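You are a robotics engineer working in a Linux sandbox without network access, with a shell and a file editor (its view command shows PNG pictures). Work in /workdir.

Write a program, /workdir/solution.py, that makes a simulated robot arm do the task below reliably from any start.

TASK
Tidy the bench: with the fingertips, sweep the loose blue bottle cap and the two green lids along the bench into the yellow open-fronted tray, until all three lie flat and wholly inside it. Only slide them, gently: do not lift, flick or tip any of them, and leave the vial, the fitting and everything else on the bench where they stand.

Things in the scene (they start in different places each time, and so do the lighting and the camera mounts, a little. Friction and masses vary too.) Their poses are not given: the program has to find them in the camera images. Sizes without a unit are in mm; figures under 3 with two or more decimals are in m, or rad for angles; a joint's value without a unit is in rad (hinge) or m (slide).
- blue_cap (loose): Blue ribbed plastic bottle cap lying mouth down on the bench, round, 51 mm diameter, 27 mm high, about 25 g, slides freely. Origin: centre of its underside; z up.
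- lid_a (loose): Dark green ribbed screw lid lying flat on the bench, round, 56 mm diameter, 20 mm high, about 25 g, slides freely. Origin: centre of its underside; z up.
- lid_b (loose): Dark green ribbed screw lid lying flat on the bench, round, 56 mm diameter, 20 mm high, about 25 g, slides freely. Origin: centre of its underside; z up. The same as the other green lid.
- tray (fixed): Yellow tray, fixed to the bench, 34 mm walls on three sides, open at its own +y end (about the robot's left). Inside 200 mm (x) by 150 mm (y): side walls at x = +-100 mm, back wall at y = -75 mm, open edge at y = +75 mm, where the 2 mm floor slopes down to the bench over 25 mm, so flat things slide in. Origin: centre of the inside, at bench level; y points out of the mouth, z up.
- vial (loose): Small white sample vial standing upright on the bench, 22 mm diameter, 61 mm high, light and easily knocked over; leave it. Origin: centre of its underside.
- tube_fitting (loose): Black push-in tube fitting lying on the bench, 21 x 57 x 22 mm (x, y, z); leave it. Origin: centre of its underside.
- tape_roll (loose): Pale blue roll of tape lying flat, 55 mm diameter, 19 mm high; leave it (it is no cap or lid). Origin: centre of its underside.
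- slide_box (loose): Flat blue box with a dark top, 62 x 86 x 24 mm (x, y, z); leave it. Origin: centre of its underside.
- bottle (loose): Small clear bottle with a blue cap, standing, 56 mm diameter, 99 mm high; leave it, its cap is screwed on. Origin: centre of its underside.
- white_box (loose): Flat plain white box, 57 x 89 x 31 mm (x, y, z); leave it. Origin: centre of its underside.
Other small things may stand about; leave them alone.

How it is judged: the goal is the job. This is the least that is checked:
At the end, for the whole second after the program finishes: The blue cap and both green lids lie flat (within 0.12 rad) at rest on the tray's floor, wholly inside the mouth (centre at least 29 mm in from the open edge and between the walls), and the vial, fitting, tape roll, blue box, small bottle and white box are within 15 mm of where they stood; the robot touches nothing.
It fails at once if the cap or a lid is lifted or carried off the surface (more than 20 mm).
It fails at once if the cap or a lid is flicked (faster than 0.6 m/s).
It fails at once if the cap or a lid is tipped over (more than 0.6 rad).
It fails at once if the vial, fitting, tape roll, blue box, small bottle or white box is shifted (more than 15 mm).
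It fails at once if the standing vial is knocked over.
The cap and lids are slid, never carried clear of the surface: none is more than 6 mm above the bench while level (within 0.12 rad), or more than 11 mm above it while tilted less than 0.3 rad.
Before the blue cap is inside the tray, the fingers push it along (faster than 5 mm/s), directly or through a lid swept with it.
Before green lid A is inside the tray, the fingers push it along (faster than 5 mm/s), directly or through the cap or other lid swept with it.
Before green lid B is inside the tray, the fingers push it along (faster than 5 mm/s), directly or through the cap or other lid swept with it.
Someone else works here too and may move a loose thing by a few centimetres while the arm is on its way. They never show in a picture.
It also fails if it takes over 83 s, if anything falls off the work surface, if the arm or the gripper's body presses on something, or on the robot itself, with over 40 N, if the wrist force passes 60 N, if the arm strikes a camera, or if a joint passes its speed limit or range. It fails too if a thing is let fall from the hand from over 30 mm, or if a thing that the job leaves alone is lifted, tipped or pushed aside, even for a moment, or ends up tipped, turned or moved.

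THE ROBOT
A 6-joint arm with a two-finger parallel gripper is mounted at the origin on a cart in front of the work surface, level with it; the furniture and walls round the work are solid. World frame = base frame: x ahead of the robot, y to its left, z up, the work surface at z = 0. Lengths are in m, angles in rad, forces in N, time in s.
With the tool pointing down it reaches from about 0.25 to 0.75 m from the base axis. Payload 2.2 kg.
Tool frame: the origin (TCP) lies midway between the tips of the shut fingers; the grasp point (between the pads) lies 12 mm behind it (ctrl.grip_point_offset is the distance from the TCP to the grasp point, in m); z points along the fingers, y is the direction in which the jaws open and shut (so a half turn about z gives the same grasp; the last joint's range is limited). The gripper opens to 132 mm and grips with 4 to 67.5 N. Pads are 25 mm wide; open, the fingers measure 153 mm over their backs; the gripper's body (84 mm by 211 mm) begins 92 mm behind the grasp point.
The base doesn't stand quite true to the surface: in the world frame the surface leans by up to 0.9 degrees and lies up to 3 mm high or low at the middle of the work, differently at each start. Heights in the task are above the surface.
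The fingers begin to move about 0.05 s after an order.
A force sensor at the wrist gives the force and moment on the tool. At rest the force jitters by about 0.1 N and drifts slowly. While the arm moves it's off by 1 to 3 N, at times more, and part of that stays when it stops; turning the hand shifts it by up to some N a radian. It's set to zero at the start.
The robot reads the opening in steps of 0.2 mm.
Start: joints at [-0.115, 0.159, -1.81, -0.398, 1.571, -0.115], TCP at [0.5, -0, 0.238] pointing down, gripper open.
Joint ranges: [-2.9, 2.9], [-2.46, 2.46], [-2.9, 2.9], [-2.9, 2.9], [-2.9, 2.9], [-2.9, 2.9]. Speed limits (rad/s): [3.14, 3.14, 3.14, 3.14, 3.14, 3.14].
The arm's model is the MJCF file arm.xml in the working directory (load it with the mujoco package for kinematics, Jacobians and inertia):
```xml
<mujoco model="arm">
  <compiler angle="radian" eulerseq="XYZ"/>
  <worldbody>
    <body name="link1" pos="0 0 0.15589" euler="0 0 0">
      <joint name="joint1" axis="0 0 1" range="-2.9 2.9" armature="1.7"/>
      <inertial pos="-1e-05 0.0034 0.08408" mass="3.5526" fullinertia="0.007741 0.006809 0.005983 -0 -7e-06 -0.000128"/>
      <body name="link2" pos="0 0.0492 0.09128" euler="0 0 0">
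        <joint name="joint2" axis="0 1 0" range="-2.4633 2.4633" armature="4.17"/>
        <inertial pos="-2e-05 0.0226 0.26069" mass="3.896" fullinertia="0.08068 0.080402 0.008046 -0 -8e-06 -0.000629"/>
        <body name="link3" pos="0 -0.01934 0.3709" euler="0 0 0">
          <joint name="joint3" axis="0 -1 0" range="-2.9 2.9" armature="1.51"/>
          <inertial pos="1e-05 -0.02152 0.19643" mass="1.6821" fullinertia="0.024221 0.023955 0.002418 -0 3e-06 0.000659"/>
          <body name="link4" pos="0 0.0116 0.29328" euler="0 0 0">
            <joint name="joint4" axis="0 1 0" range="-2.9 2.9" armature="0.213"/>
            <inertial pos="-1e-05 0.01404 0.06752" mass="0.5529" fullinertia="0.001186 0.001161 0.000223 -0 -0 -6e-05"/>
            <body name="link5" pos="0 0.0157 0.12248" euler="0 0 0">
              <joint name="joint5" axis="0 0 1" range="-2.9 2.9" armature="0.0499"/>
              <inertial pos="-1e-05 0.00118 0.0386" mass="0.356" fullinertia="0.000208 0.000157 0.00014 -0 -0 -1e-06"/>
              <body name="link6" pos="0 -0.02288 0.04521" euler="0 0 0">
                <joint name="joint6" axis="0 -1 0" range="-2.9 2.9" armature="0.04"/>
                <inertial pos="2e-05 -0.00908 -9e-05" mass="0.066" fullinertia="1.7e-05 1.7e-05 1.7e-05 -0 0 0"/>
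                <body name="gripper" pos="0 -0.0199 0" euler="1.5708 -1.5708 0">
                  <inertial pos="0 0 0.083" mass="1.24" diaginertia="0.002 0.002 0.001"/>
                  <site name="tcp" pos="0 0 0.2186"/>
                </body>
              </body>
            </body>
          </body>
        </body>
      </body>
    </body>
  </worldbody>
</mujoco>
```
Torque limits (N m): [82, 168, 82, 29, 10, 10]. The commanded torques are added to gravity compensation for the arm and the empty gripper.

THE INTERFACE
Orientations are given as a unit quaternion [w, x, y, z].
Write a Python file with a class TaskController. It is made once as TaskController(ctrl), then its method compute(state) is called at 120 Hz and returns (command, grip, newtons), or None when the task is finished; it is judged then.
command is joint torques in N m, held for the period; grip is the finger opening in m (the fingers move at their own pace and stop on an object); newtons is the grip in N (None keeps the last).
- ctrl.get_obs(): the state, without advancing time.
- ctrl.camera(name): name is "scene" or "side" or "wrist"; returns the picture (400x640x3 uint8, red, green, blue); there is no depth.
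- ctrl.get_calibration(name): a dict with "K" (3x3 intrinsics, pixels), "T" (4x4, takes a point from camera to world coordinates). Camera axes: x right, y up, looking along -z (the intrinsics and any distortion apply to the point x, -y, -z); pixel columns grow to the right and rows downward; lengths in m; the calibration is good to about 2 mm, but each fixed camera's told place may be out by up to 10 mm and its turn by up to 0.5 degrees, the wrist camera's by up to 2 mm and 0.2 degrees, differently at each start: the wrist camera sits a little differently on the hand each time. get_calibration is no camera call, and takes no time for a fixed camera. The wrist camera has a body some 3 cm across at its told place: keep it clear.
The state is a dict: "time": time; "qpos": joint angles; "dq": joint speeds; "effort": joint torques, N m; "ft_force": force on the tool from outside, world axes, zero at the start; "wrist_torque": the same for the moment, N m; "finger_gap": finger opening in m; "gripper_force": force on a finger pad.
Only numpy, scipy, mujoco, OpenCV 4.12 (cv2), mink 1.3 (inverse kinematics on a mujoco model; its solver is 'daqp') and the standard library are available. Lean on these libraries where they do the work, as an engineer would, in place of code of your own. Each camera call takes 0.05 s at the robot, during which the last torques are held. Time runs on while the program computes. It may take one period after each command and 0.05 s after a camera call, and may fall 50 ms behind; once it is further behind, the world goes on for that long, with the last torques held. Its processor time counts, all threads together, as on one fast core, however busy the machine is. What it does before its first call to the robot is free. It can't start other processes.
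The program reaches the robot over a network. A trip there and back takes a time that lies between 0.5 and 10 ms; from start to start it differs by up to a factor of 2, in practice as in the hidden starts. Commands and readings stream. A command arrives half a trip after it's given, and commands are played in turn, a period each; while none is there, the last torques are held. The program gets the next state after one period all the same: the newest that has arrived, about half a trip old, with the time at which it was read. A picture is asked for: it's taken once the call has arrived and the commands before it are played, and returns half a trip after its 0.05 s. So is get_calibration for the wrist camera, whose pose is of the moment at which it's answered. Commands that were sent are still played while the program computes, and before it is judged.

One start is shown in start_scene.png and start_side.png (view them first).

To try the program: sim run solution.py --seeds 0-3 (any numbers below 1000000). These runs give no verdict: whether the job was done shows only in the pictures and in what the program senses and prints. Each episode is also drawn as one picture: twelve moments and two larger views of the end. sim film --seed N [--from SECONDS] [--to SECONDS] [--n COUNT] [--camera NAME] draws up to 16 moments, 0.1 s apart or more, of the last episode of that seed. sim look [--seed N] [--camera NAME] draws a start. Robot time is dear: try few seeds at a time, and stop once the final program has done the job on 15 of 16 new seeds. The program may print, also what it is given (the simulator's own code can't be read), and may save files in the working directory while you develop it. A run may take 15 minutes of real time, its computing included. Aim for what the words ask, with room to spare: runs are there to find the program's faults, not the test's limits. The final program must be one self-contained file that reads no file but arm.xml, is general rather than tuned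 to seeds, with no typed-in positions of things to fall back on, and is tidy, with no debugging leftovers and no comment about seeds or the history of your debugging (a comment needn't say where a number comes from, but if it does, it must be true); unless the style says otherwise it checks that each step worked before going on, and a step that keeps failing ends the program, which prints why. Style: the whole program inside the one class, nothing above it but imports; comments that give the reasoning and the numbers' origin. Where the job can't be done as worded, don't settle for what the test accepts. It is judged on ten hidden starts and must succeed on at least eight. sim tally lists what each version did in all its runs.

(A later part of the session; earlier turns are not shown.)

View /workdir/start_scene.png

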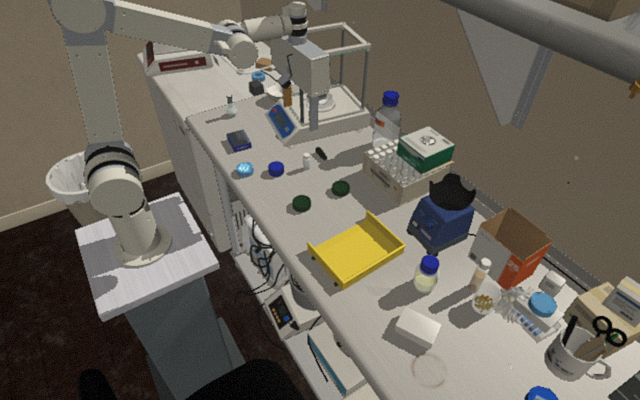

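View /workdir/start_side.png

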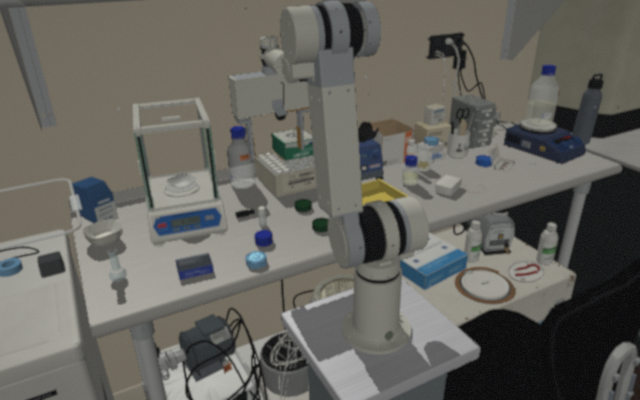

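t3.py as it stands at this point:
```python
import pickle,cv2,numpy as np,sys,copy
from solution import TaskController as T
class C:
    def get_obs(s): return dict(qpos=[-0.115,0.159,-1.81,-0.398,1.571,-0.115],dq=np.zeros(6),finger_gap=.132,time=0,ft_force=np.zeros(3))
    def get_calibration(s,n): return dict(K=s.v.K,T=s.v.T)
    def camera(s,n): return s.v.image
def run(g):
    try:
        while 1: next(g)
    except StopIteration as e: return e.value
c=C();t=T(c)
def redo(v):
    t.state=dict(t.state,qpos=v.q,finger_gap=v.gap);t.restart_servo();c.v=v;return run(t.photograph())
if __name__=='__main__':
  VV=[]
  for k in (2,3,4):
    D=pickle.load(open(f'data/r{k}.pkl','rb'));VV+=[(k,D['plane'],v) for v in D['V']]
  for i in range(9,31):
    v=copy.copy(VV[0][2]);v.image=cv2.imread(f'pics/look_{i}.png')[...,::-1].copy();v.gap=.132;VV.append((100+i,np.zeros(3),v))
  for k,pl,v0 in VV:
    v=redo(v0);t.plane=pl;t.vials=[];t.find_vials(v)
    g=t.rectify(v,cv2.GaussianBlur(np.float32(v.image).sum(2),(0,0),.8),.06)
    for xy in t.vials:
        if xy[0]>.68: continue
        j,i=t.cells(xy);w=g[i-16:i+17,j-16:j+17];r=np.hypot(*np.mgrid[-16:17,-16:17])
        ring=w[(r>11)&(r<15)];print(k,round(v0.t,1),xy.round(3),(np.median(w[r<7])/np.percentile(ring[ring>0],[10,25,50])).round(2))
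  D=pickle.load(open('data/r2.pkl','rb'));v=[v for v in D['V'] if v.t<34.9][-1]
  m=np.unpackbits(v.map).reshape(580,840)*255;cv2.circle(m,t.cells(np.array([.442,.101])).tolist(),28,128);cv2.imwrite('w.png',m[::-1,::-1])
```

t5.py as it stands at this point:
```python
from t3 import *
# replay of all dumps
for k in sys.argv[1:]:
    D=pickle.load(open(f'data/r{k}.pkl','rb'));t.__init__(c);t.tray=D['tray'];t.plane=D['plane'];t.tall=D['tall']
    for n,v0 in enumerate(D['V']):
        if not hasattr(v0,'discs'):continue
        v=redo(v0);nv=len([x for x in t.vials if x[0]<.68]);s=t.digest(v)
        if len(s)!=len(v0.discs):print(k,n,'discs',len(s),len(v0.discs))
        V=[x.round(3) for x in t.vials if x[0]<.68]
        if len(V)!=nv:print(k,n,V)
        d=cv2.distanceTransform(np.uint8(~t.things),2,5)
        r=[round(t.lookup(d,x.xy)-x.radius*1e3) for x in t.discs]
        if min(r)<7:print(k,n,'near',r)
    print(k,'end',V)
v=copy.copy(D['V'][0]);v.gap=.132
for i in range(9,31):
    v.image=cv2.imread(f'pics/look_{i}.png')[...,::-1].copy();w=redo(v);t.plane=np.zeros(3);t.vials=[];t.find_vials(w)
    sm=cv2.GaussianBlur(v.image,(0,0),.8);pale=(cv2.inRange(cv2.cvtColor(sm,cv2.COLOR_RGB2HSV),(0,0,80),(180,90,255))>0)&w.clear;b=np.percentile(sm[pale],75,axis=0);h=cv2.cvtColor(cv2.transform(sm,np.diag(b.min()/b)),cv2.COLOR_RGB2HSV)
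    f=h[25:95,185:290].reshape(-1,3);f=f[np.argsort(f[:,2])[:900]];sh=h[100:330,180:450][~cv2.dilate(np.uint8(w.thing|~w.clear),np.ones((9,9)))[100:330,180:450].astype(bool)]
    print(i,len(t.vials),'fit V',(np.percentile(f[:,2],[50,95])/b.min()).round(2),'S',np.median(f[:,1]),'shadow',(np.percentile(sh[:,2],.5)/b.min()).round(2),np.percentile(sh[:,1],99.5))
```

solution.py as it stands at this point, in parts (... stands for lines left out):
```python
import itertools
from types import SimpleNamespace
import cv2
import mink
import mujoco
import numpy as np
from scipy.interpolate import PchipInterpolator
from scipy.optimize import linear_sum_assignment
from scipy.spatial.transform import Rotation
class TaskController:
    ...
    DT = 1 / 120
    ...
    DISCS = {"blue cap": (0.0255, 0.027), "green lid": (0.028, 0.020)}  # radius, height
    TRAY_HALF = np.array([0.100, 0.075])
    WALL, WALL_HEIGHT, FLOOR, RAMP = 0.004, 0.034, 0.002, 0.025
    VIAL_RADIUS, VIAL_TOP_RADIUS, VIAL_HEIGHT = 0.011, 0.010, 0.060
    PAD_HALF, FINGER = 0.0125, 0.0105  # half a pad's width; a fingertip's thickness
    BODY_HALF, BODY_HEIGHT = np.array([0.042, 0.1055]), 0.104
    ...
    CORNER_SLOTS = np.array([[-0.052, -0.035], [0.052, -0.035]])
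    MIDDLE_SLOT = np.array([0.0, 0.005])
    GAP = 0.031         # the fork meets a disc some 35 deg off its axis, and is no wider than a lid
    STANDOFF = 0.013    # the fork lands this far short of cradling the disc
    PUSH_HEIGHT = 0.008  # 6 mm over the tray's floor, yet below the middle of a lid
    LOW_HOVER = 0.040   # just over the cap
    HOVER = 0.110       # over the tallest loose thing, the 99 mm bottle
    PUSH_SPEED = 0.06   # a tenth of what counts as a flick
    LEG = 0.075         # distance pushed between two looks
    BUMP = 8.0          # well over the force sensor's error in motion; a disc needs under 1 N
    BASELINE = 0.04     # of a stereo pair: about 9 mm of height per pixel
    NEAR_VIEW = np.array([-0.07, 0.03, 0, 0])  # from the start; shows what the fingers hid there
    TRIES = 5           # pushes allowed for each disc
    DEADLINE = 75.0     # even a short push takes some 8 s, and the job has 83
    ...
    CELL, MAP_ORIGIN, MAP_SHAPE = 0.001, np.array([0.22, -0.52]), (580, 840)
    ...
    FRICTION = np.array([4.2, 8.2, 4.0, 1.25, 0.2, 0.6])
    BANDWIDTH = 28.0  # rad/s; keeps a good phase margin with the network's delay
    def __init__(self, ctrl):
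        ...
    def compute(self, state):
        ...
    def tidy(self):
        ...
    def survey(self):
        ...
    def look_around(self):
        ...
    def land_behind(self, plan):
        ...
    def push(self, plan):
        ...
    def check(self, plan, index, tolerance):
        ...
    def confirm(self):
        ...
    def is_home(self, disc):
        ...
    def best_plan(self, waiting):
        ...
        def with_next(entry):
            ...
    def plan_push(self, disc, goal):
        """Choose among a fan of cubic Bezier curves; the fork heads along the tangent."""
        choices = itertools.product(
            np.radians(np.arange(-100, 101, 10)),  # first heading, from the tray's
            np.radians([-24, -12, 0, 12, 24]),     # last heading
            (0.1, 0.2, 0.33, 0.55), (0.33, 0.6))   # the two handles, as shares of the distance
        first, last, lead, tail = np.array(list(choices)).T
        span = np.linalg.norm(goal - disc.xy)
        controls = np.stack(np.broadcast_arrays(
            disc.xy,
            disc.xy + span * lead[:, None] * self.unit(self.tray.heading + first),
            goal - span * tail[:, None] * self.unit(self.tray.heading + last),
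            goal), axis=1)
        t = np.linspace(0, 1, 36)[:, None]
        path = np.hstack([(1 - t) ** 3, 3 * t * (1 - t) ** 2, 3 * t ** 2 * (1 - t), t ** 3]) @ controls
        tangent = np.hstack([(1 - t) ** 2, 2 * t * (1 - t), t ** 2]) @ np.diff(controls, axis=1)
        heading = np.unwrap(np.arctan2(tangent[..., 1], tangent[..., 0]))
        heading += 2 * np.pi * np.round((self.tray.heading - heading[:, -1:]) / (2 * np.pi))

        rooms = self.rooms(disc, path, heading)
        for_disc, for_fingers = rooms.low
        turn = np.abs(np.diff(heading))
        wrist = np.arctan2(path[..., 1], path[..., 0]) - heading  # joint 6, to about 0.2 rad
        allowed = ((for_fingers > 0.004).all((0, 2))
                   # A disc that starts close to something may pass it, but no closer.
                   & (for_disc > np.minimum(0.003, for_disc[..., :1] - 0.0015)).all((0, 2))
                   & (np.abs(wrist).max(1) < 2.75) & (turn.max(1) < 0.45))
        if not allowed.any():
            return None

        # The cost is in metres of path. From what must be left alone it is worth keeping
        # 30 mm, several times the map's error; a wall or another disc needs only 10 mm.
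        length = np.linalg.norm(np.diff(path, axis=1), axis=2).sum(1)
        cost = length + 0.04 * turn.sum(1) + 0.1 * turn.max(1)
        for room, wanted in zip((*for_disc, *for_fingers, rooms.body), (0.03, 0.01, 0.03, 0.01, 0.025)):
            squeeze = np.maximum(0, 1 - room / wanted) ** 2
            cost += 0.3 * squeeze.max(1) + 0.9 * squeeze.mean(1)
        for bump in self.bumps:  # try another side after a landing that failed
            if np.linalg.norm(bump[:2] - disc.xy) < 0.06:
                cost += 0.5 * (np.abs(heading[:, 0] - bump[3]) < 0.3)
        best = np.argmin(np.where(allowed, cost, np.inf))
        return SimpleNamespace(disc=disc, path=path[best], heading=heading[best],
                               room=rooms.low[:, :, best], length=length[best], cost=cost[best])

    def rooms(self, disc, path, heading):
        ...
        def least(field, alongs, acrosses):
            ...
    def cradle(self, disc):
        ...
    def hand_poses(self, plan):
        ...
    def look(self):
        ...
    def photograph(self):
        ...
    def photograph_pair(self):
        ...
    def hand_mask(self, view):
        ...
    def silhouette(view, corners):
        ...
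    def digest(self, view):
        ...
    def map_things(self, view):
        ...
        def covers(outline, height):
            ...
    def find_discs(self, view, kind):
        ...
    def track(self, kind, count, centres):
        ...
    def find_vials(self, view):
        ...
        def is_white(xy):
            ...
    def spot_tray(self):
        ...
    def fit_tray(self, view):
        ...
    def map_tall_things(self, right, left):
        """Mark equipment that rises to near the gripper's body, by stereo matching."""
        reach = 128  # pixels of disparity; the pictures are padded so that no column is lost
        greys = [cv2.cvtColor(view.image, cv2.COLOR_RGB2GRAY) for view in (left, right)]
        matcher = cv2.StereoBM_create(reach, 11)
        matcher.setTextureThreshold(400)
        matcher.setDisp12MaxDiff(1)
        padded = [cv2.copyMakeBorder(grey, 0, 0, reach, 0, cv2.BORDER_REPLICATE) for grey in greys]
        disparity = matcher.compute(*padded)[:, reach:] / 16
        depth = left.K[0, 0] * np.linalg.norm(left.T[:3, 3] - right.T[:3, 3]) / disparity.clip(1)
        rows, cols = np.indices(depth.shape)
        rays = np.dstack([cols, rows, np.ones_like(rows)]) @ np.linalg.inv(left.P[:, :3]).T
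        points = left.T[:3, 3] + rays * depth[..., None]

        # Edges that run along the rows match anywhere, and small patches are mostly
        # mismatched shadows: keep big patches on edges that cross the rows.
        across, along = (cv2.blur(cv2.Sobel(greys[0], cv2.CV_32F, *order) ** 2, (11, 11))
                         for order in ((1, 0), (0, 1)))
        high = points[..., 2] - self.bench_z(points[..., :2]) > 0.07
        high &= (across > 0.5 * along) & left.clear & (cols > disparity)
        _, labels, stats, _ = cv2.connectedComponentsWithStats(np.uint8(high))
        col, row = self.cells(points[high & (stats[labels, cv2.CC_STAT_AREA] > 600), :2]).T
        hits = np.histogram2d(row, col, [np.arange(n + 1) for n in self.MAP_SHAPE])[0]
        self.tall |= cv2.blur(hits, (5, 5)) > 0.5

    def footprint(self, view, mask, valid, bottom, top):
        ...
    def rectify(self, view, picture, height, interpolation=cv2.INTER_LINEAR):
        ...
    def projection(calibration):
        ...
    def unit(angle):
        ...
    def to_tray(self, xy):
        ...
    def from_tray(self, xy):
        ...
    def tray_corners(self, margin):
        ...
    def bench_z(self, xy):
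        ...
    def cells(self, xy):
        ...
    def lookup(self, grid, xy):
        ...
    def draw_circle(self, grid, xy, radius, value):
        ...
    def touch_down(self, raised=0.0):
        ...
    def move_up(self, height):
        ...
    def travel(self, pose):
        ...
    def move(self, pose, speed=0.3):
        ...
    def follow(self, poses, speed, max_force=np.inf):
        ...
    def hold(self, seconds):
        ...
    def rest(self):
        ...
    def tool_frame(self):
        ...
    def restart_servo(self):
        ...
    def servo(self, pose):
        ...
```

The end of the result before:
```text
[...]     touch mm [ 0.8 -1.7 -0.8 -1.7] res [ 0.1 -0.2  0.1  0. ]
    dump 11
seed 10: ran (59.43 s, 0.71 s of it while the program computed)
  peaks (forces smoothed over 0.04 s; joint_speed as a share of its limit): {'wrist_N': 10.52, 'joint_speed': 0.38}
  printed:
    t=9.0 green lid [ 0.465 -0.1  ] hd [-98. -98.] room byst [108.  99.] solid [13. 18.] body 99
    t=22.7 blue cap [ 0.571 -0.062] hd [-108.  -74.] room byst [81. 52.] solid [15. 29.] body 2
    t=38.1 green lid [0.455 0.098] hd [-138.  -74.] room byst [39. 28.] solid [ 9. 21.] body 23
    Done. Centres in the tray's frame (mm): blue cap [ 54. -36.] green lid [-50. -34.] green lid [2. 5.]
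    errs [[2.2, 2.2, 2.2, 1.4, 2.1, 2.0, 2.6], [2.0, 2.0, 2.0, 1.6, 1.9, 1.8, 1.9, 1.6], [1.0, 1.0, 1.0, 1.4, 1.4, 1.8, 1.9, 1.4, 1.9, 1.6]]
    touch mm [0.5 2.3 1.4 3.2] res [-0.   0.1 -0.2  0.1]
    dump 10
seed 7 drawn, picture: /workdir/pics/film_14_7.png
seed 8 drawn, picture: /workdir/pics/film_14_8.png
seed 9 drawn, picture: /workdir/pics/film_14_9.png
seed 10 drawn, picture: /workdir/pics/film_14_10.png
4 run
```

```bash
cd /workdir; python sh.py 7 3 26 28; cp m.png m7.png; for k in 8 9 10 11; do python sh.py $k; done; python -c "
import cv2,numpy as np
cv2.imwrite('w.png',np.vstack([np.hstack([cv2.imread(f'map{k}.png') for k in ks]) for ks in ((8,9),(10,11))]))"
```

View /workdir/m7.png

View /workdir/w.png

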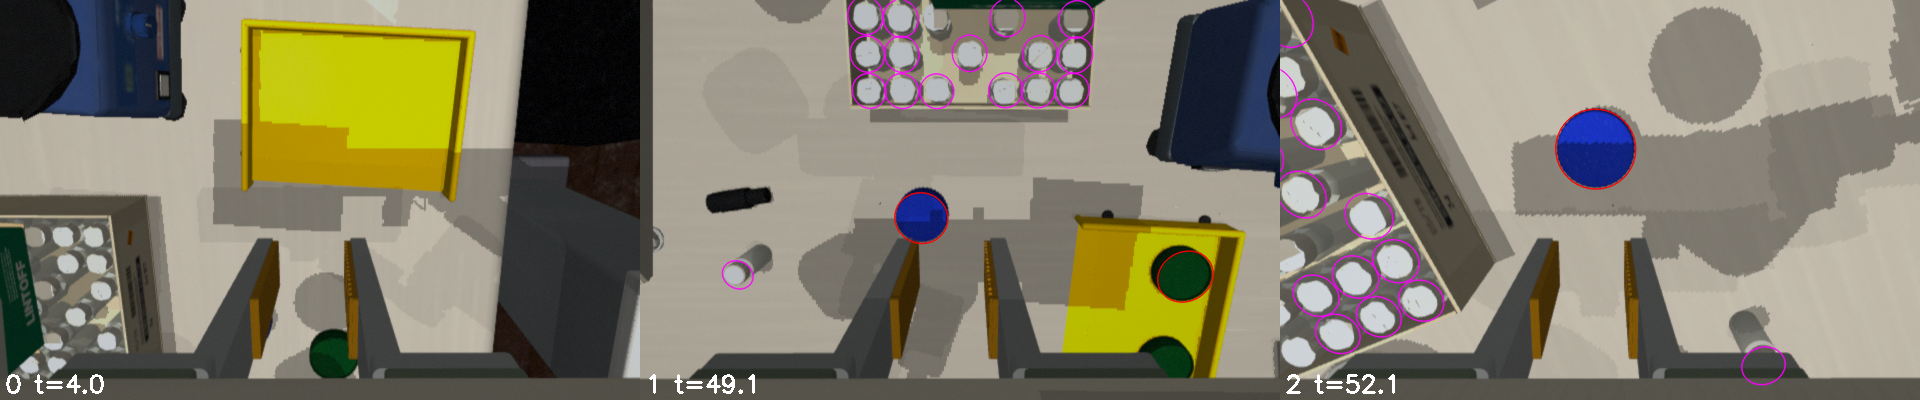

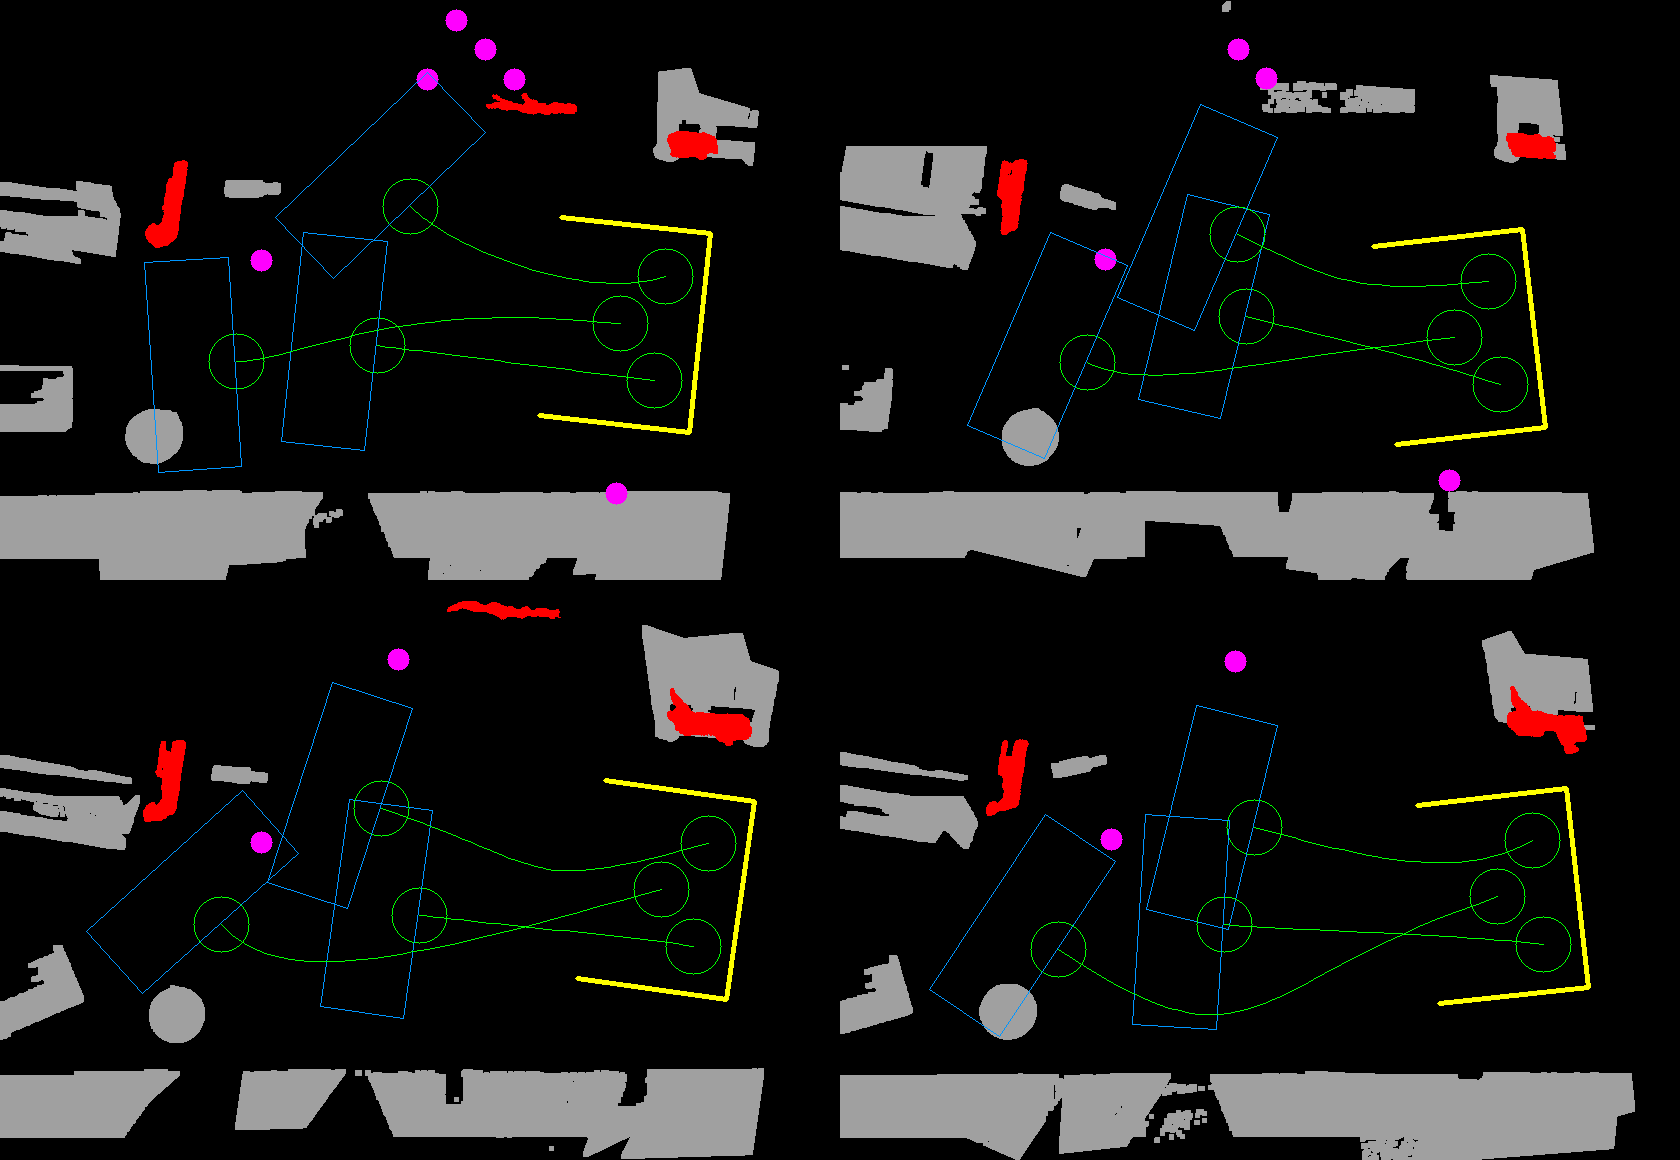

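```bash
cd /workdir; cat > t6.py <<'E'
from t3 import *
import inspect,textwrap
src=textwrap.dedent(inspect.getsource(T.map_tall_things)).replace("    col, row = self.cells(","    return points[high & (stats[labels, cv2.CC_STAT_AREA] > 600)]\n    col, row = self.cells(");exec(src)
for k in sys.argv[1:]:
    D=pickle.load(open(f'data/r{k}.pkl','rb'));t.plane=D['plane'];V=D['V'];L=D['L'];L=L[L[:,7]<.03][::5]
    P=np.vstack([map_tall_things(t,V[0],V[1]),map_tall_things(t,V[3],V[4])])[::3];P=P[P[:,2]<.2]
    m=P[(P[:,1]<-.3)];s=''
    for z in (.07,.09,.11,.13):
        q=m[(m[:,2]>z)&(m[:,2]<z+.02)];s+=f' z{z}:'+(f'{np.percentile(q[:,0],2):.3f},{np.percentile(q[:,1],98):.3f}' if len(q)>20 else '-')
    best=[]
    for Q in (m,np.array([[.592,.155,.15]])):
      b=9
      for r in L:
        d=Q-r[5:8];c_,s_=np.cos(r[8]),np.sin(r[8]);e=np.c_[abs(d[:,0]*c_+d[:,1]*s_)-.042,abs(-d[:,0]*s_+d[:,1]*c_)-.1055,.104-d[:,2]].clip(0)
        b=min(b,np.percentile(np.linalg.norm(e,axis=1),.5))
      best.append(round(b*1e3))
    print(k,s,'mixer,post clearance',best)
E
python t6.py 8 9 10 11
```

```text
8  z0.07:- z0.09:0.642,-0.354 z0.11:0.648,-0.351 z0.13:0.654,-0.352 mixer,post clearance [40, 53]
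9  z0.07:- z0.09:0.643,-0.355 z0.11:0.649,-0.350 z0.13:- mixer,post clearance [36, 50]
10  z0.07:0.641,-0.359 z0.09:0.637,-0.361 z0.11:0.648,-0.352 z0.13:0.656,-0.352 mixer,post clearance [13, 52]
11  z0.07:0.645,-0.357 z0.09:0.628,-0.363 z0.11:0.647,-0.351 z0.13:0.655,-0.352 mixer,post clearance [32, 46]
```

```bash
cd /workdir; sed -i 's/np.radians(\[-24, -12, 0, 12, 24\]),     # last/np.radians(np.arange(-36, 37, 12)),    # last/' solution.py; python - <<'E'
import pickle,numpy as np
for k in range(2,12):
    L=pickle.load(open(f'data/r{k}.pkl','rb'))['L'];F=L[:,9:12].copy()
    for i in range(1,len(F)):F[i]=.5*F[i]+.5*F[i-1]
    f=np.linalg.norm(F,axis=1);v=np.gradient(L[:,1:4],axis=0)*120;h=np.linalg.norm(v[:,:2],axis=1)
    down=(v[:,2]<-.02)&(h<.001)&(L[:,3]<.045)
    print(k,'fast',f[L[:,3]>.05].max().round(1),'push',f[(h>.01)&(L[:,3]<.02)].max().round(1),'down',np.linalg.norm(F[down]-np.median(F[down],0),axis=1).max().round(1),'q6',L[:,17].max().round(2),'zerr',(abs(L[:,7]-L[:,3])[(h>.01)&(L[:,3]<.02)].max()*1e3).round(1))
E
cat solution.py
```

```text
2 fast 2.6 push 6.3 down 1.4 q6 2.21 zerr 0.7
3 fast 2.6 push 5.0 down 1.0 q6 2.53 zerr 1.1
4 fast 2.8 push 8.2 down 1.2 q6 2.58 zerr 1.1
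5 fast 2.9 push 10.5 down 1.0 q6 1.75 zerr 0.9
6 fast 2.7 push 6.5 down 1.3 q6 1.87 zerr 0.9
7 fast 2.8 push 6.4 down 1.2 q6 1.76 zerr 1.3
8 fast 2.6 push 7.8 down 1.2 q6 2.2 zerr 0.8
9 fast 3.4 push 8.3 down 1.3 q6 2.11 zerr 0.9
10 fast 2.7 push 7.9 down 1.1 q6 2.56 zerr 1.3
11 fast 2.6 push 10.4 down 1.2 q6 2.34 zerr 1.3
import itertools
from types import SimpleNamespace

import cv2
import mink
import mujoco
import numpy as np
from scipy.interpolate import PchipInterpolator
from scipy.optimize import linear_sum_assignment
from scipy.spatial.transform import Rotation


class TaskController:
    """Sweeps the cap and the two lids (the "discs") into the tray, one by one.

    The half-open fingers form a fork whose two front edges cradle a disc without
    gripping it, so it centres itself and can be steered along a curve. The wrist
    camera faces the way the fork moves. It maps the bench and checks on the disc
    before and during each push. The bench's height is found by touch.

    A hand pose is (x, y, z, heading), fingers down. Methods that take time are
    generators that yield one command per control period. Units: m, rad, N, s.
    """

    DT = 1 / 120

    # Sizes from the task. The wall's thickness and the vial's top were measured in pictures.
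    DISCS = {"blue cap": (0.0255, 0.027), "green lid": (0.028, 0.020)}  # radius, height
    TRAY_HALF = np.array([0.100, 0.075])
    WALL, WALL_HEIGHT, FLOOR, RAMP = 0.004, 0.034, 0.002, 0.025
    VIAL_RADIUS, VIAL_TOP_RADIUS, VIAL_HEIGHT = 0.011, 0.010, 0.060
    PAD_HALF, FINGER = 0.0125, 0.0105  # half a pad's width; a fingertip's thickness
    BODY_HALF, BODY_HEIGHT = np.array([0.042, 0.1055]), 0.104

    # Goals in the tray's frame. The back corners are filled first, the middle last:
    # that leaves 20 mm to the walls, 10 mm between discs, and all well past the ramp.
    CORNER_SLOTS = np.array([[-0.052, -0.035], [0.052, -0.035]])
    MIDDLE_SLOT = np.array([0.0, 0.005])

    GAP = 0.031         # the fork meets a disc some 35 deg off its axis, and is no wider than a lid
    STANDOFF = 0.013    # the fork lands this far short of cradling the disc
    PUSH_HEIGHT = 0.008  # 6 mm over the tray's floor, yet below the middle of a lid
    LOW_HOVER = 0.040   # just over the cap
    HOVER = 0.110       # over the tallest loose thing, the 99 mm bottle
    PUSH_SPEED = 0.06   # a tenth of what counts as a flick
    LEG = 0.075         # distance pushed between two looks
    BUMP = 8.0          # well over the force sensor's error in motion; a disc needs under 1 N
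    BASELINE = 0.04     # of a stereo pair: about 9 mm of height per pixel
    NEAR_VIEW = np.array([-0.07, 0.03, 0, 0])  # from the start; shows what the fingers hid there
    TRIES = 5           # pushes allowed for each disc
    DEADLINE = 75.0     # even a short push takes some 8 s, and the job has 83

    # The map covers the part of the bench in reach, in 1 mm cells; rows run along x.
    CELL, MAP_ORIGIN, MAP_SHAPE = 0.001, np.array([0.22, -0.52]), (580, 840)

    # About 80 % of the torque that each joint needed to keep turning slowly.
    FRICTION = np.array([4.2, 8.2, 4.0, 1.25, 0.2, 0.6])
    BANDWIDTH = 28.0  # rad/s; keeps a good phase margin with the network's delay

    def __init__(self, ctrl):
        self.ctrl = ctrl
        self.state = ctrl.get_obs()
        self.model = mujoco.MjModel.from_xml_path("arm.xml")
        self.data = mujoco.MjData(self.model)
        self.reference = mink.Configuration(self.model)
        self.tcp_task = mink.FrameTask("tcp", "site", position_cost=1.0, orientation_cost=1.0)
        self.limits = [mink.ConfigurationLimit(self.model)]
        self.restart_servo()
        self.start = self.pose.copy()

        self.touches = []
        self.plane = np.zeros(3)  # the bench: z = plane . (x, y, 1)
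        self.tray = None
        self.vials = []   # the vial, and any tube that looks like it
        self.bumps = []   # landings at which the hand met something
        self.discs = []
        self.things = np.zeros(self.MAP_SHAPE, bool)  # in the way of discs and fingers
        self.tall = np.zeros(self.MAP_SHAPE, bool)    # in the way of the gripper's body
        self.job = self.tidy()

    def compute(self, state):
        self.state = state
        try:
            return next(self.job, None)
        except RuntimeError as reason:
            print(f"Stopped at {state['time']:.1f} s: {reason}")
            return None

    # ------------------------------------------------------------------ the job

    def tidy(self):
        yield from self.survey()
        while waiting := [disc for disc in self.discs if not self.is_home(disc)]:
            if self.state["time"] > self.DEADLINE:
                raise RuntimeError(f"no time is left, with {len(waiting)} not yet in the tray")
            plan = self.best_plan(waiting)
            if plan is None:
                yield from self.look_around()
                plan = self.best_plan(waiting)
            if plan is None:
                raise RuntimeError("no clear way into the tray for what is left")
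            disc = plan.disc
            disc.tries += 1
            trouble = (yield from self.land_behind(plan)) or (yield from self.push(plan))
            yield from self.move_up(self.HOVER)
            seen = yield from self.look()
            if trouble:
                print(f"{disc.kind}, try {disc.tries}: {trouble}")
                if not any(other is disc for other in seen):
                    yield from self.look_around()
            if disc.tries >= self.TRIES and not self.is_home(disc):
                raise RuntimeError(f"the {disc.kind} is not in the tray after {disc.tries} tries")
            if all(map(self.is_home, self.discs)):
                yield from self.confirm()
        print("Done. Centres in the tray's frame (mm):",
              *(f"{disc.kind} {np.round(1000 * self.to_tray(disc.xy))}" for disc in self.discs))

    def survey(self):
        """Find the tray, the discs, what stands about, and the height of the bench."""
        tray_xy = yield from self.spot_tray()
        first_pair = yield from self.photograph_pair()
        yield from self.travel(self.start + self.NEAR_VIEW)
        near = yield from self.photograph()

        # The tray opens to about +y. Facing it, with the camera over its middle,
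        # the whole outline shows clear of the fingers.
        yield from self.travel([tray_xy[0] - self.BASELINE / 2, tray_xy[1] + 0.05, 0.26, -np.pi / 2])
        second_pair = yield from self.photograph_pair()
        above = second_pair[1]
        self.tray = self.fit_tray(above)
        yield from self.travel([*self.tray.xy, self.LOW_HOVER, self.tray.heading])
        if not (yield from self.touch_down(self.FLOOR)):
            raise RuntimeError("the tray's floor was not felt where it was seen")
        yield from self.move_up(self.HOVER)

        self.tray = self.fit_tray(above)  # again, now that its height is known
        for pair in (first_pair, second_pair):
            self.map_tall_things(*pair)
        for view in (*first_pair, near):  # the oldest first
            self.digest(view)
        if len(self.discs) < 3 or not self.vials:
            yield from self.look_around()
        if len(self.discs) < 3:
            raise RuntimeError(f"only {len(self.discs)} of the cap and two lids were found")
        if not self.vials:
            raise RuntimeError("the vial was not found, so no path is known to be safe")

    def look_around(self):
        """Two looks from high up, placed so that the fingers hide different parts.

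        Both are close to the start: farther out, a shelf overhangs the bench.
        """
        yield from self.move_up(self.start[2])
        for shift in ([0, -0.09, 0, 0], self.NEAR_VIEW):
            yield from self.travel(self.start + shift)
            yield from self.look()

    def land_behind(self, plan):
        """Set the fork down behind the disc. Returns what went wrong, or None.

        Someone may have moved things, so the plan is checked from every height.
        """
        landing = self.hand_poses(plan)[0]
        for height in (self.HOVER, self.LOW_HOVER):
            pose = [*landing[:2], self.bench_z(landing[:2]) + height, landing[3]]
            if not (yield from self.move(pose, speed=0.3 if height == self.HOVER else 0.12)):
                self.bumps.append(landing)
                return "the hand met something on its way"
            if trouble := (yield from self.check(plan, 0, tolerance=0.005)):
                return trouble
        if not (yield from self.touch_down()):
            self.bumps.append(landing)
            return "the fingers did not land on the bench"
        yield from self.move_up(self.PUSH_HEIGHT)
        return (yield from self.check(plan, 0, tolerance=0.006))

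    def push(self, plan):
        """Push the disc along its path, leg by leg. Returns what went wrong, or None."""
        poses = self.hand_poses(plan)
        legs = int(np.ceil(plan.length / self.LEG))
        along = np.r_[0, np.cumsum(np.linalg.norm(np.diff(poses[:, :2], axis=0), axis=1))]
        stops = np.searchsorted(along, np.linspace(0, along[-1], legs + 1))
        trouble = None
        for begin, end in itertools.pairwise(stops):
            if (yield from self.follow(poses[begin + 1:end + 1], self.PUSH_SPEED, self.BUMP)):
                # Pose 0 is the landing, so pose i goes with point i - 1 of the path.
                trouble = yield from self.check(plan, end - 1, tolerance=0.008)
            else:
                trouble = "the push met resistance"
            if trouble:
                break
        # Back away before rising, or the pads would rub up the disc's rim.
        back = -0.8 * self.STANDOFF * self.unit(self.pose[3])
        yield from self.follow([self.pose + [*back, 0, 0]], self.PUSH_SPEED)
        return trouble

    def check(self, plan, index, tolerance):
        """Look: is the disc at this point of its path, and is the rest still free?"""
        seen = yield from self.look()
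        if not any(disc is plan.disc for disc in seen):
            return "it is not in sight"
        error = np.linalg.norm(plan.disc.xy - plan.path[index])
        if error > tolerance:
            return f"it is {1000 * error:.0f} mm from where it was expected"
        if index < len(plan.path) - 1:
            rooms = self.rooms(plan.disc, plan.path[None, index:], plan.heading[None, index:])
            # Half of the room that was planned, or 10 mm, must be left, give or take 2 mm.
            needed = np.minimum(plan.room[..., index:] / 2, 0.010) - 0.002
            if (rooms.low[:, :, 0] < needed).any():
                return "something is closer to its path than was thought"
        return None

    def confirm(self):
        """See all three at once from over the tray, so that the last word is fresh."""
        for height in (0.16, 0.24):
            xy = self.tray.xy - 0.03 * self.unit(self.tray.heading)
            yield from self.travel([*xy, height, self.tray.heading])
            if len((yield from self.look())) == 3:
                return
        raise RuntimeError("the cap and both lids could not all be seen in the tray")

    def is_home(self, disc):
        """Between the walls, and wholly on the flat floor with 5 mm to spare."""
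        x, y = self.to_tray(disc.xy)
        front = self.TRAY_HALF[1] - self.RAMP - disc.radius - 0.005
        return abs(x) < self.TRAY_HALF[0] and -self.TRAY_HALF[1] < y < front

    # ----------------------------------------------------------------- planning

    def best_plan(self, waiting):
        """The cheapest push of any waiting disc to any free slot, or None."""
        home = [self.to_tray(disc.xy) for disc in self.discs if self.is_home(disc)]
        slots = [slot for slot in self.CORNER_SLOTS
                 if all(np.linalg.norm(slot - xy) > 0.06 for xy in home)] or [self.MIDDLE_SLOT]
        plans = [(i, plan) for i, slot in enumerate(slots) for disc in waiting
                 if (plan := self.plan_push(disc, self.from_tray(slot)))]

        def with_next(entry):
            # Count the next push too, so that no disc takes the corner that another needs.
            i, plan = entry
            return 1.5 * plan.cost + min((other.cost for j, other in plans
                                          if j != i and other.disc is not plan.disc), default=2.0)

        if plans:
            return min(plans, key=with_next)[1]
        # No one curve gets there, so first work a disc a little way out into the open.
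        steps = 0.08 * self.unit(self.tray.heading + np.radians([-60, -30, 0, 30, 60]))
        plans = [self.plan_push(disc, disc.xy + step) for disc in waiting for step in steps]
        return min(filter(None, plans), key=lambda plan: plan.cost, default=None)

    def plan_push(self, disc, goal):
        """Choose among a fan of cubic Bezier curves; the fork heads along the tangent."""
        choices = itertools.product(
            np.radians(np.arange(-100, 101, 10)),  # first heading, from the tray's
            np.radians(np.arange(-36, 37, 12)),    # last heading
            (0.1, 0.2, 0.33, 0.55), (0.33, 0.6))   # the two handles, as shares of the distance
        first, last, lead, tail = np.array(list(choices)).T
        span = np.linalg.norm(goal - disc.xy)
        controls = np.stack(np.broadcast_arrays(
            disc.xy,
            disc.xy + span * lead[:, None] * self.unit(self.tray.heading + first),
            goal - span * tail[:, None] * self.unit(self.tray.heading + last),
            goal), axis=1)
        t = np.linspace(0, 1, 36)[:, None]
        path = np.hstack([(1 - t) ** 3, 3 * t * (1 - t) ** 2, 3 * t ** 2 * (1 - t), t ** 3]) @ controls
        tangent = np.hstack([(1 - t) ** 2, 2 * t * (1 - t), t ** 2]) @ np.diff(controls, axis=1)
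        heading = np.unwrap(np.arctan2(tangent[..., 1], tangent[..., 0]))
        heading += 2 * np.pi * np.round((self.tray.heading - heading[:, -1:]) / (2 * np.pi))

        rooms = self.rooms(disc, path, heading)
        for_disc, for_fingers = rooms.low
        turn = np.abs(np.diff(heading))
        wrist = np.arctan2(path[..., 1], path[..., 0]) - heading  # joint 6, to about 0.2 rad
        allowed = ((for_fingers > 0.004).all((0, 2))
                   # A disc that starts close to something may pass it, but no closer.
                   & (for_disc > np.minimum(0.003, for_disc[..., :1] - 0.0015)).all((0, 2))
                   & (np.abs(wrist).max(1) < 2.75) & (turn.max(1) < 0.45))
        if not allowed.any():
            return None

        # The cost is in metres of path. From what must be left alone it is worth keeping
        # 30 mm, several times the map's error; a wall or another disc needs only 10 mm.
        length = np.linalg.norm(np.diff(path, axis=1), axis=2).sum(1)
< truncated lines 294-479 >
...ce = distance.reshape(len(centres), len(known))
        # Between two looks a disc goes one leg of a push at most, or is moved a few centimetres.
        radius = self.DISCS[kind][0]
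        farthest = 2 * self.LEG if len(known) == count else 2 * radius
        matches = dict(zip(*linear_sum_assignment(np.minimum(distance, farthest) ** 2)))
        seen = []
        for i, xy in enumerate(centres):
            if i in matches and distance[i, matches[i]] < farthest:
                disc = known[matches[i]]
                disc.xy = xy
            elif len(known) < count:
                disc = SimpleNamespace(kind=kind, radius=radius, xy=xy, tries=0)
                self.discs.append(disc)
                known.append(disc)
            else:
                continue
            seen.append(disc)
        return seen

    def find_vials(self, view):
        """The vial has the bench's colour, so it is found by the round edge of its top.

        The score is the mean of cos 2(gradient's direction - radial direction) round
        a circle: 1 for a perfect rim, whether lighter or darker than what is behind.
        """
        grey = np.log(cv2.GaussianBlur(np.float32(view.image).sum(2), (0, 0), 0.8) + 12)
        top = self.rectify(view, grey, self.VIAL_HEIGHT)
        gx, gy = (cv2.Sobel(top, -1, *order) / 8 for order in ((1, 0), (0, 1)))
        power = gx ** 2 + gy ** 2 + 0.006 ** 2  # the floor mutes the picture's noise
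        y, x = np.mgrid[-13:14, -13:14] * self.CELL
        ring = np.exp(-0.5 * ((np.hypot(x, y) - self.VIAL_TOP_RADIUS) / 0.0008) ** 2)
        ring, angle = ring / ring.sum(), 2 * np.arctan2(y, x)
        score = (cv2.filter2D((gx ** 2 - gy ** 2) / power, -1, ring * np.cos(angle))
                 + cv2.filter2D(2 * gx * gy / power, -1, ring * np.sin(angle)))
        white = self.rectify(view, np.uint8(view.whitish), self.VIAL_HEIGHT)
        clear = self.rectify(view, np.uint8(view.clear), self.VIAL_HEIGHT)
        in_view = cv2.erode(white, np.ones((11, 11), np.uint8)) & cv2.erode(clear, np.ones((27, 27), np.uint8))
        score *= in_view
        nearby = cv2.dilate(score, np.ones((15, 15), np.uint8))
        peaks = self.MAP_ORIGIN + self.CELL * np.argwhere((score == nearby) & (score > 0.55))

        def is_white(xy):
            """The tip of the vial's shadow is round too, but nothing round it is darker."""
            circle = self.unit(np.linspace(0, 2 * np.pi, 40))
            inner, outer = (self.lookup(top, xy + r * circle) for r in (0.005, 0.013))
            return np.median(inner) - np.percentile(outer, 10) > 0.1

        for xy in sorted(filter(is_white, peaks), key=lambda xy: -self.lookup(score, xy)):
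            # A find takes the place of a known vial that is right there, or that has
            # plainly left a place a few centimetres off.
            self.vials = [vial for vial in self.vials if np.linalg.norm(xy - vial) > (
                0.07 if self.lookup(in_view, vial) and self.lookup(nearby, vial) < 0.4 else 0.008)]
            # Close beside a vial that stays, a find is only its foot or its shoulder.
            if all(np.linalg.norm(xy - vial) > 0.04 for vial in self.vials):
                self.vials.append(xy)

    def spot_tray(self):
        """Roughly where the tray is: the biggest yellow patch in the scene camera."""
        yield from self.rest()
        hsv = cv2.cvtColor(cv2.medianBlur(self.ctrl.camera("scene"), 3), cv2.COLOR_RGB2HSV)
        yellow = cv2.inRange(hsv, (17, 150, 70), (36, 255, 255))
        count, _, stats, centres = cv2.connectedComponentsWithStats(yellow)
        if count < 2:
            raise RuntimeError("the scene camera shows no yellow tray")
        pixel = centres[1 + np.argmax(stats[1:, cv2.CC_STAT_AREA])]
        P = self.projection(self.ctrl.get_calibration("scene"))
        x, y, w = np.linalg.solve(P[:, [0, 1, 3]], [*pixel, 1])
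        return np.array([x, y]) / w

    def fit_tray(self, view):
        """Seen from over its middle, the tray's outline is the top of its walls."""
        top = self.rectify(view, np.uint8(view.colour["tray"] & view.clear), self.WALL_HEIGHT)
        contours, _ = cv2.findContours(top, cv2.RETR_EXTERNAL, cv2.CHAIN_APPROX_SIMPLE)
        if not contours:
            raise RuntimeError("the wrist camera does not see the tray")
        box = cv2.boxPoints(cv2.minAreaRect(max(contours, key=cv2.contourArea)))
        corners = self.MAP_ORIGIN + self.CELL * box[:, ::-1]
        short, long = sorted(np.diff(corners[:3], axis=0), key=np.linalg.norm)
        size = np.linalg.norm([long, short], axis=1)
        if np.abs(size - 2 * self.TRAY_HALF - [2 * self.WALL, self.WALL]).max() > 0.012:
            raise RuntimeError(f"the yellow patch measures {np.round(1000 * size)} mm: not the tray")
        out = short / size[1] * np.sign(short[1])  # the mouth is at the robot's left
        return SimpleNamespace(xy=corners.mean(0) + out * self.WALL / 2,
                               axes=np.array([[out[1], -out[0]], out]),
                               heading=np.arctan2(-out[1], -out[0]))

    def map_tall_things(self, right, left):
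        """Mark equipment that rises to near the gripper's body, by stereo matching."""
        reach = 128  # pixels of disparity; the pictures are padded so that no column is lost
        greys = [cv2.cvtColor(view.image, cv2.COLOR_RGB2GRAY) for view in (left, right)]
        matcher = cv2.StereoBM_create(reach, 11)
        matcher.setTextureThreshold(400)
        matcher.setDisp12MaxDiff(1)
        padded = [cv2.copyMakeBorder(grey, 0, 0, reach, 0, cv2.BORDER_REPLICATE) for grey in greys]
        disparity = matcher.compute(*padded)[:, reach:] / 16
        depth = left.K[0, 0] * np.linalg.norm(left.T[:3, 3] - right.T[:3, 3]) / disparity.clip(1)
        rows, cols = np.indices(depth.shape)
        rays = np.dstack([cols, rows, np.ones_like(rows)]) @ np.linalg.inv(left.P[:, :3]).T
        points = left.T[:3, 3] + rays * depth[..., None]

        # Edges that run along the rows match anywhere, and small patches are mostly
        # mismatched shadows: keep big patches on edges that cross the rows.
        across, along = (cv2.blur(cv2.Sobel(greys[0], cv2.CV_32F, *order) ** 2, (11, 11))
                         for order in ((1, 0), (0, 1)))
        high = points[..., 2] - self.bench_z(points[..., :2]) > 0.07
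        high &= (across > 0.5 * along) & left.clear & (cols > disparity)
        _, labels, stats, _ = cv2.connectedComponentsWithStats(np.uint8(high))
        col, row = self.cells(points[high & (stats[labels, cv2.CC_STAT_AREA] > 600), :2]).T
        hits = np.histogram2d(row, col, [np.arange(n + 1) for n in self.MAP_SHAPE])[0]
        self.tall |= cv2.blur(hits, (5, 5)) > 0.5

    def footprint(self, view, mask, valid, bottom, top):
        """Map cells under an upright thing: +1 yes, -1 no, 0 unknown.

        Such a thing covers a cell both at its bottom and at its top. Asking for
        both removes the smear that perspective gives its outline.
        """
        evidence = np.where(mask, np.float32(1), np.float32(-1)) * valid
        low, high = (self.rectify(view, evidence, z, cv2.INTER_NEAREST) for z in (bottom, top))
        return np.minimum(low, high)

    def rectify(self, view, picture, height, interpolation=cv2.INTER_LINEAR):
        """Resample a picture on the map's cells, lifted to a height over the bench."""
        to_xy = np.array([[0, self.CELL, self.MAP_ORIGIN[0]], [self.CELL, 0, self.MAP_ORIGIN[1]], [0, 0, 1]])
        to_world = np.array([[1, 0, 0], [0, 1, 0], self.plane + [0, 0, height], [0, 0, 1]])
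        return cv2.warpPerspective(picture, view.P @ to_world @ to_xy, self.MAP_SHAPE[::-1],
                                   flags=interpolation | cv2.WARP_INVERSE_MAP)

    # ----------------------------------------------------------------- geometry

    @staticmethod
    def projection(calibration):
        """The 3x4 matrix from world points to pixels."""
        return calibration["K"] @ np.diag([1, -1, -1]) @ np.linalg.inv(calibration["T"])[:3]

    @staticmethod
    def unit(angle):
        return np.stack([np.cos(angle), np.sin(angle)], axis=-1)

    def to_tray(self, xy):
        return (xy - self.tray.xy) @ self.tray.axes.T

    def from_tray(self, xy):
        return self.tray.xy + xy @ self.tray.axes

    def tray_corners(self, margin):
        """The inside's corners, moved out by a margin: from the mouth, round the back."""
        return self.from_tray((self.TRAY_HALF + margin) * [[-1, 1], [-1, -1], [1, -1], [1, 1]])

    def bench_z(self, xy):
        return xy @ self.plane[:2] + self.plane[2]

    def cells(self, xy):
        """(column, row) of the map, the order in which OpenCV draws."""
        return np.int32(np.rint((xy - self.MAP_ORIGIN) / self.CELL))[..., ::-1].copy()

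    def lookup(self, grid, xy):
        col, row = np.moveaxis(self.cells(xy), -1, 0)
        return grid[row.clip(0, grid.shape[0] - 1), col.clip(0, grid.shape[1] - 1)]

    def draw_circle(self, grid, xy, radius, value):
        return cv2.circle(grid, self.cells(xy).tolist(), round(radius / self.CELL), value, -1)

    # ------------------------------------------------------------------- moving

    def touch_down(self, raised=0.0):
        """Feel for the surface, `raised` over the bench, and refit the bench's plane.

        The bench may be 3 mm off and lean by 0.9 deg, so it is sought within 9 mm.
        """
        xy, heading = self.pose[:2], self.pose[3]
        expected = self.bench_z(xy) + raised
        if not (yield from self.follow([[*xy, expected + 0.009, heading]], 0.06, 5.0)):
            return False
        yield from self.hold(0.1)
        if (yield from self.follow([[*xy, expected - 0.011, heading]], 0.012, 4.0)):
            return False
        self.touches.append([*self.pose[:2], self.pose[2] - raised])

        # A touch is good to about 0.5 mm and the lean is about 0.01 rad: their ratio
        # weighs a prior that keeps the plane level in directions not yet spanned.
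        touches = np.array(self.touches)
        mean = touches.mean(0)
        slope = np.linalg.lstsq(np.vstack([touches[:, :2] - mean[:2], 0.05 * np.eye(2)]),
                                np.r_[touches[:, 2] - mean[2], 0, 0], rcond=None)[0]
        self.plane = np.r_[slope, mean[2] - slope @ mean[:2]]
        return True

    def move_up(self, height):
        """Go straight up to a height over the bench; unguarded, as it may leave a contact."""
        z = self.bench_z(self.pose[:2]) + height
        if z > self.pose[2]:
            yield from self.follow([[*self.pose[:2], z, self.pose[3]]], 0.2)

    def travel(self, pose):
        """A move that nothing should be in the way of."""
        if not (yield from self.move(pose)):
            raise RuntimeError("the hand met something high over the bench")

    def move(self, pose, speed=0.3):
        """A straight move through free space. If it meets something, it backs off 20 mm."""
        start = self.pose.copy()
        if (yield from self.follow([pose], speed, 1.5 * self.BUMP)):
            return True
        share = min(1.0, 0.02 / (np.linalg.norm(start[:3] - self.pose[:3]) + 1e-6))
        yield from self.follow([self.pose + share * (start - self.pose)], 0.06)
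        return False

    def follow(self, poses, speed, max_force=np.inf):
        """Pass smoothly through poses. Stops and returns False if the force changes too much."""
        poses = np.vstack([self.pose, poses])
        # Turning counts as distance, so the hand turns at 1.7 rad/s in a fast move
        # and at 0.8 rad/s in a push at most.
        steps = np.linalg.norm(np.diff(poses, axis=0) * [1, 1, 1, max(0.075, speed / 1.7)], axis=1)
        along = np.r_[0, np.cumsum(steps + 1e-9)]
        curve = PchipInterpolator(along, poses)
        # A constant speed averaged over a smooth window gives gentle starts and stops.
        cruise = np.ones(int(np.ceil(along[-1] / speed / self.DT)))
        window = np.hanning(round((0.25 + speed) / self.DT))
        progress = np.cumsum(np.convolve(cruise, window))
        baseline = np.array(self.state["ft_force"])
        change = np.zeros(3)
        for pose in curve(along[-1] * progress / progress[-1]):
            change += 0.5 * (self.state["ft_force"] - baseline - change)
            if np.linalg.norm(change) > max_force:
                self.restart_servo()
                return False
            yield self.servo(pose)
        return True

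    def hold(self, seconds):
        for _ in range(round(seconds / self.DT)):
            yield self.servo(self.pose)

    def rest(self):
        """Settle, then leave the arm to its joints' friction.

        The last torque is held while a picture is taken and studied, and zero is the
        one torque that is safe to hold for any length of time.
        """
        yield from self.hold(0.08)
        self.integral[:] = 0
        yield np.zeros(6), self.GAP, 20.0

    def tool_frame(self):
        """The measured TCP position and orientation."""
        self.data.qpos[:] = self.state["qpos"]
        mujoco.mj_kinematics(self.model, self.data)
        site = self.data.site("tcp")
        return site.xpos.copy(), site.xmat.reshape(3, 3).copy()

    def restart_servo(self):
        """Take the arm's present place as the one wanted."""
        tcp, rotation = self.tool_frame()
        self.pose = np.r_[tcp, np.arctan2(rotation[1, 0], rotation[0, 0])]
        self.reference.update(np.array(self.state["qpos"]))
        self.velocity, self.acceleration, self.integral = np.zeros((3, 6))

    def servo(self, pose):
        """One period of computed-torque PID control with friction feedforward."""
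        self.pose = np.array(pose)
        down = Rotation.from_euler("xz", [np.pi, pose[3]]).as_matrix()
        self.tcp_task.set_target(
            mink.SE3.from_rotation_and_translation(mink.SO3.from_matrix(down), self.pose[:3]))
        error = self.reference.q - self.state["qpos"]
        velocity = mink.solve_ik(self.reference, [self.tcp_task], self.DT, "daqp",
                                 damping=1e-8, limits=self.limits)
        self.reference.integrate_inplace(velocity, self.DT)
        wanted = np.clip((velocity - self.velocity) / self.DT, -10, 10)
        self.acceleration += 0.5 * (wanted - self.acceleration)
        self.velocity = velocity

        self.tool_frame()
        mujoco.mj_comPos(self.model, self.data)
        mujoco.mj_makeM(self.model, self.data)
        inertia = np.zeros((6, 6))
        mujoco.mj_fullM(self.model, self.data, inertia)
        w = self.BANDWIDTH
        self.integral += inertia @ error * 0.2 * w ** 3 * self.DT
        self.integral = np.clip(self.integral, -self.FRICTION - 0.5, self.FRICTION + 0.5)
        torque = inertia @ (self.acceleration + w * w * error + 1.7 * w * (velocity - self.state["dq"]))
        torque += self.integral + self.FRICTION * np.tanh(velocity / 0.008)
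        return torque, self.GAP, 20.0
```

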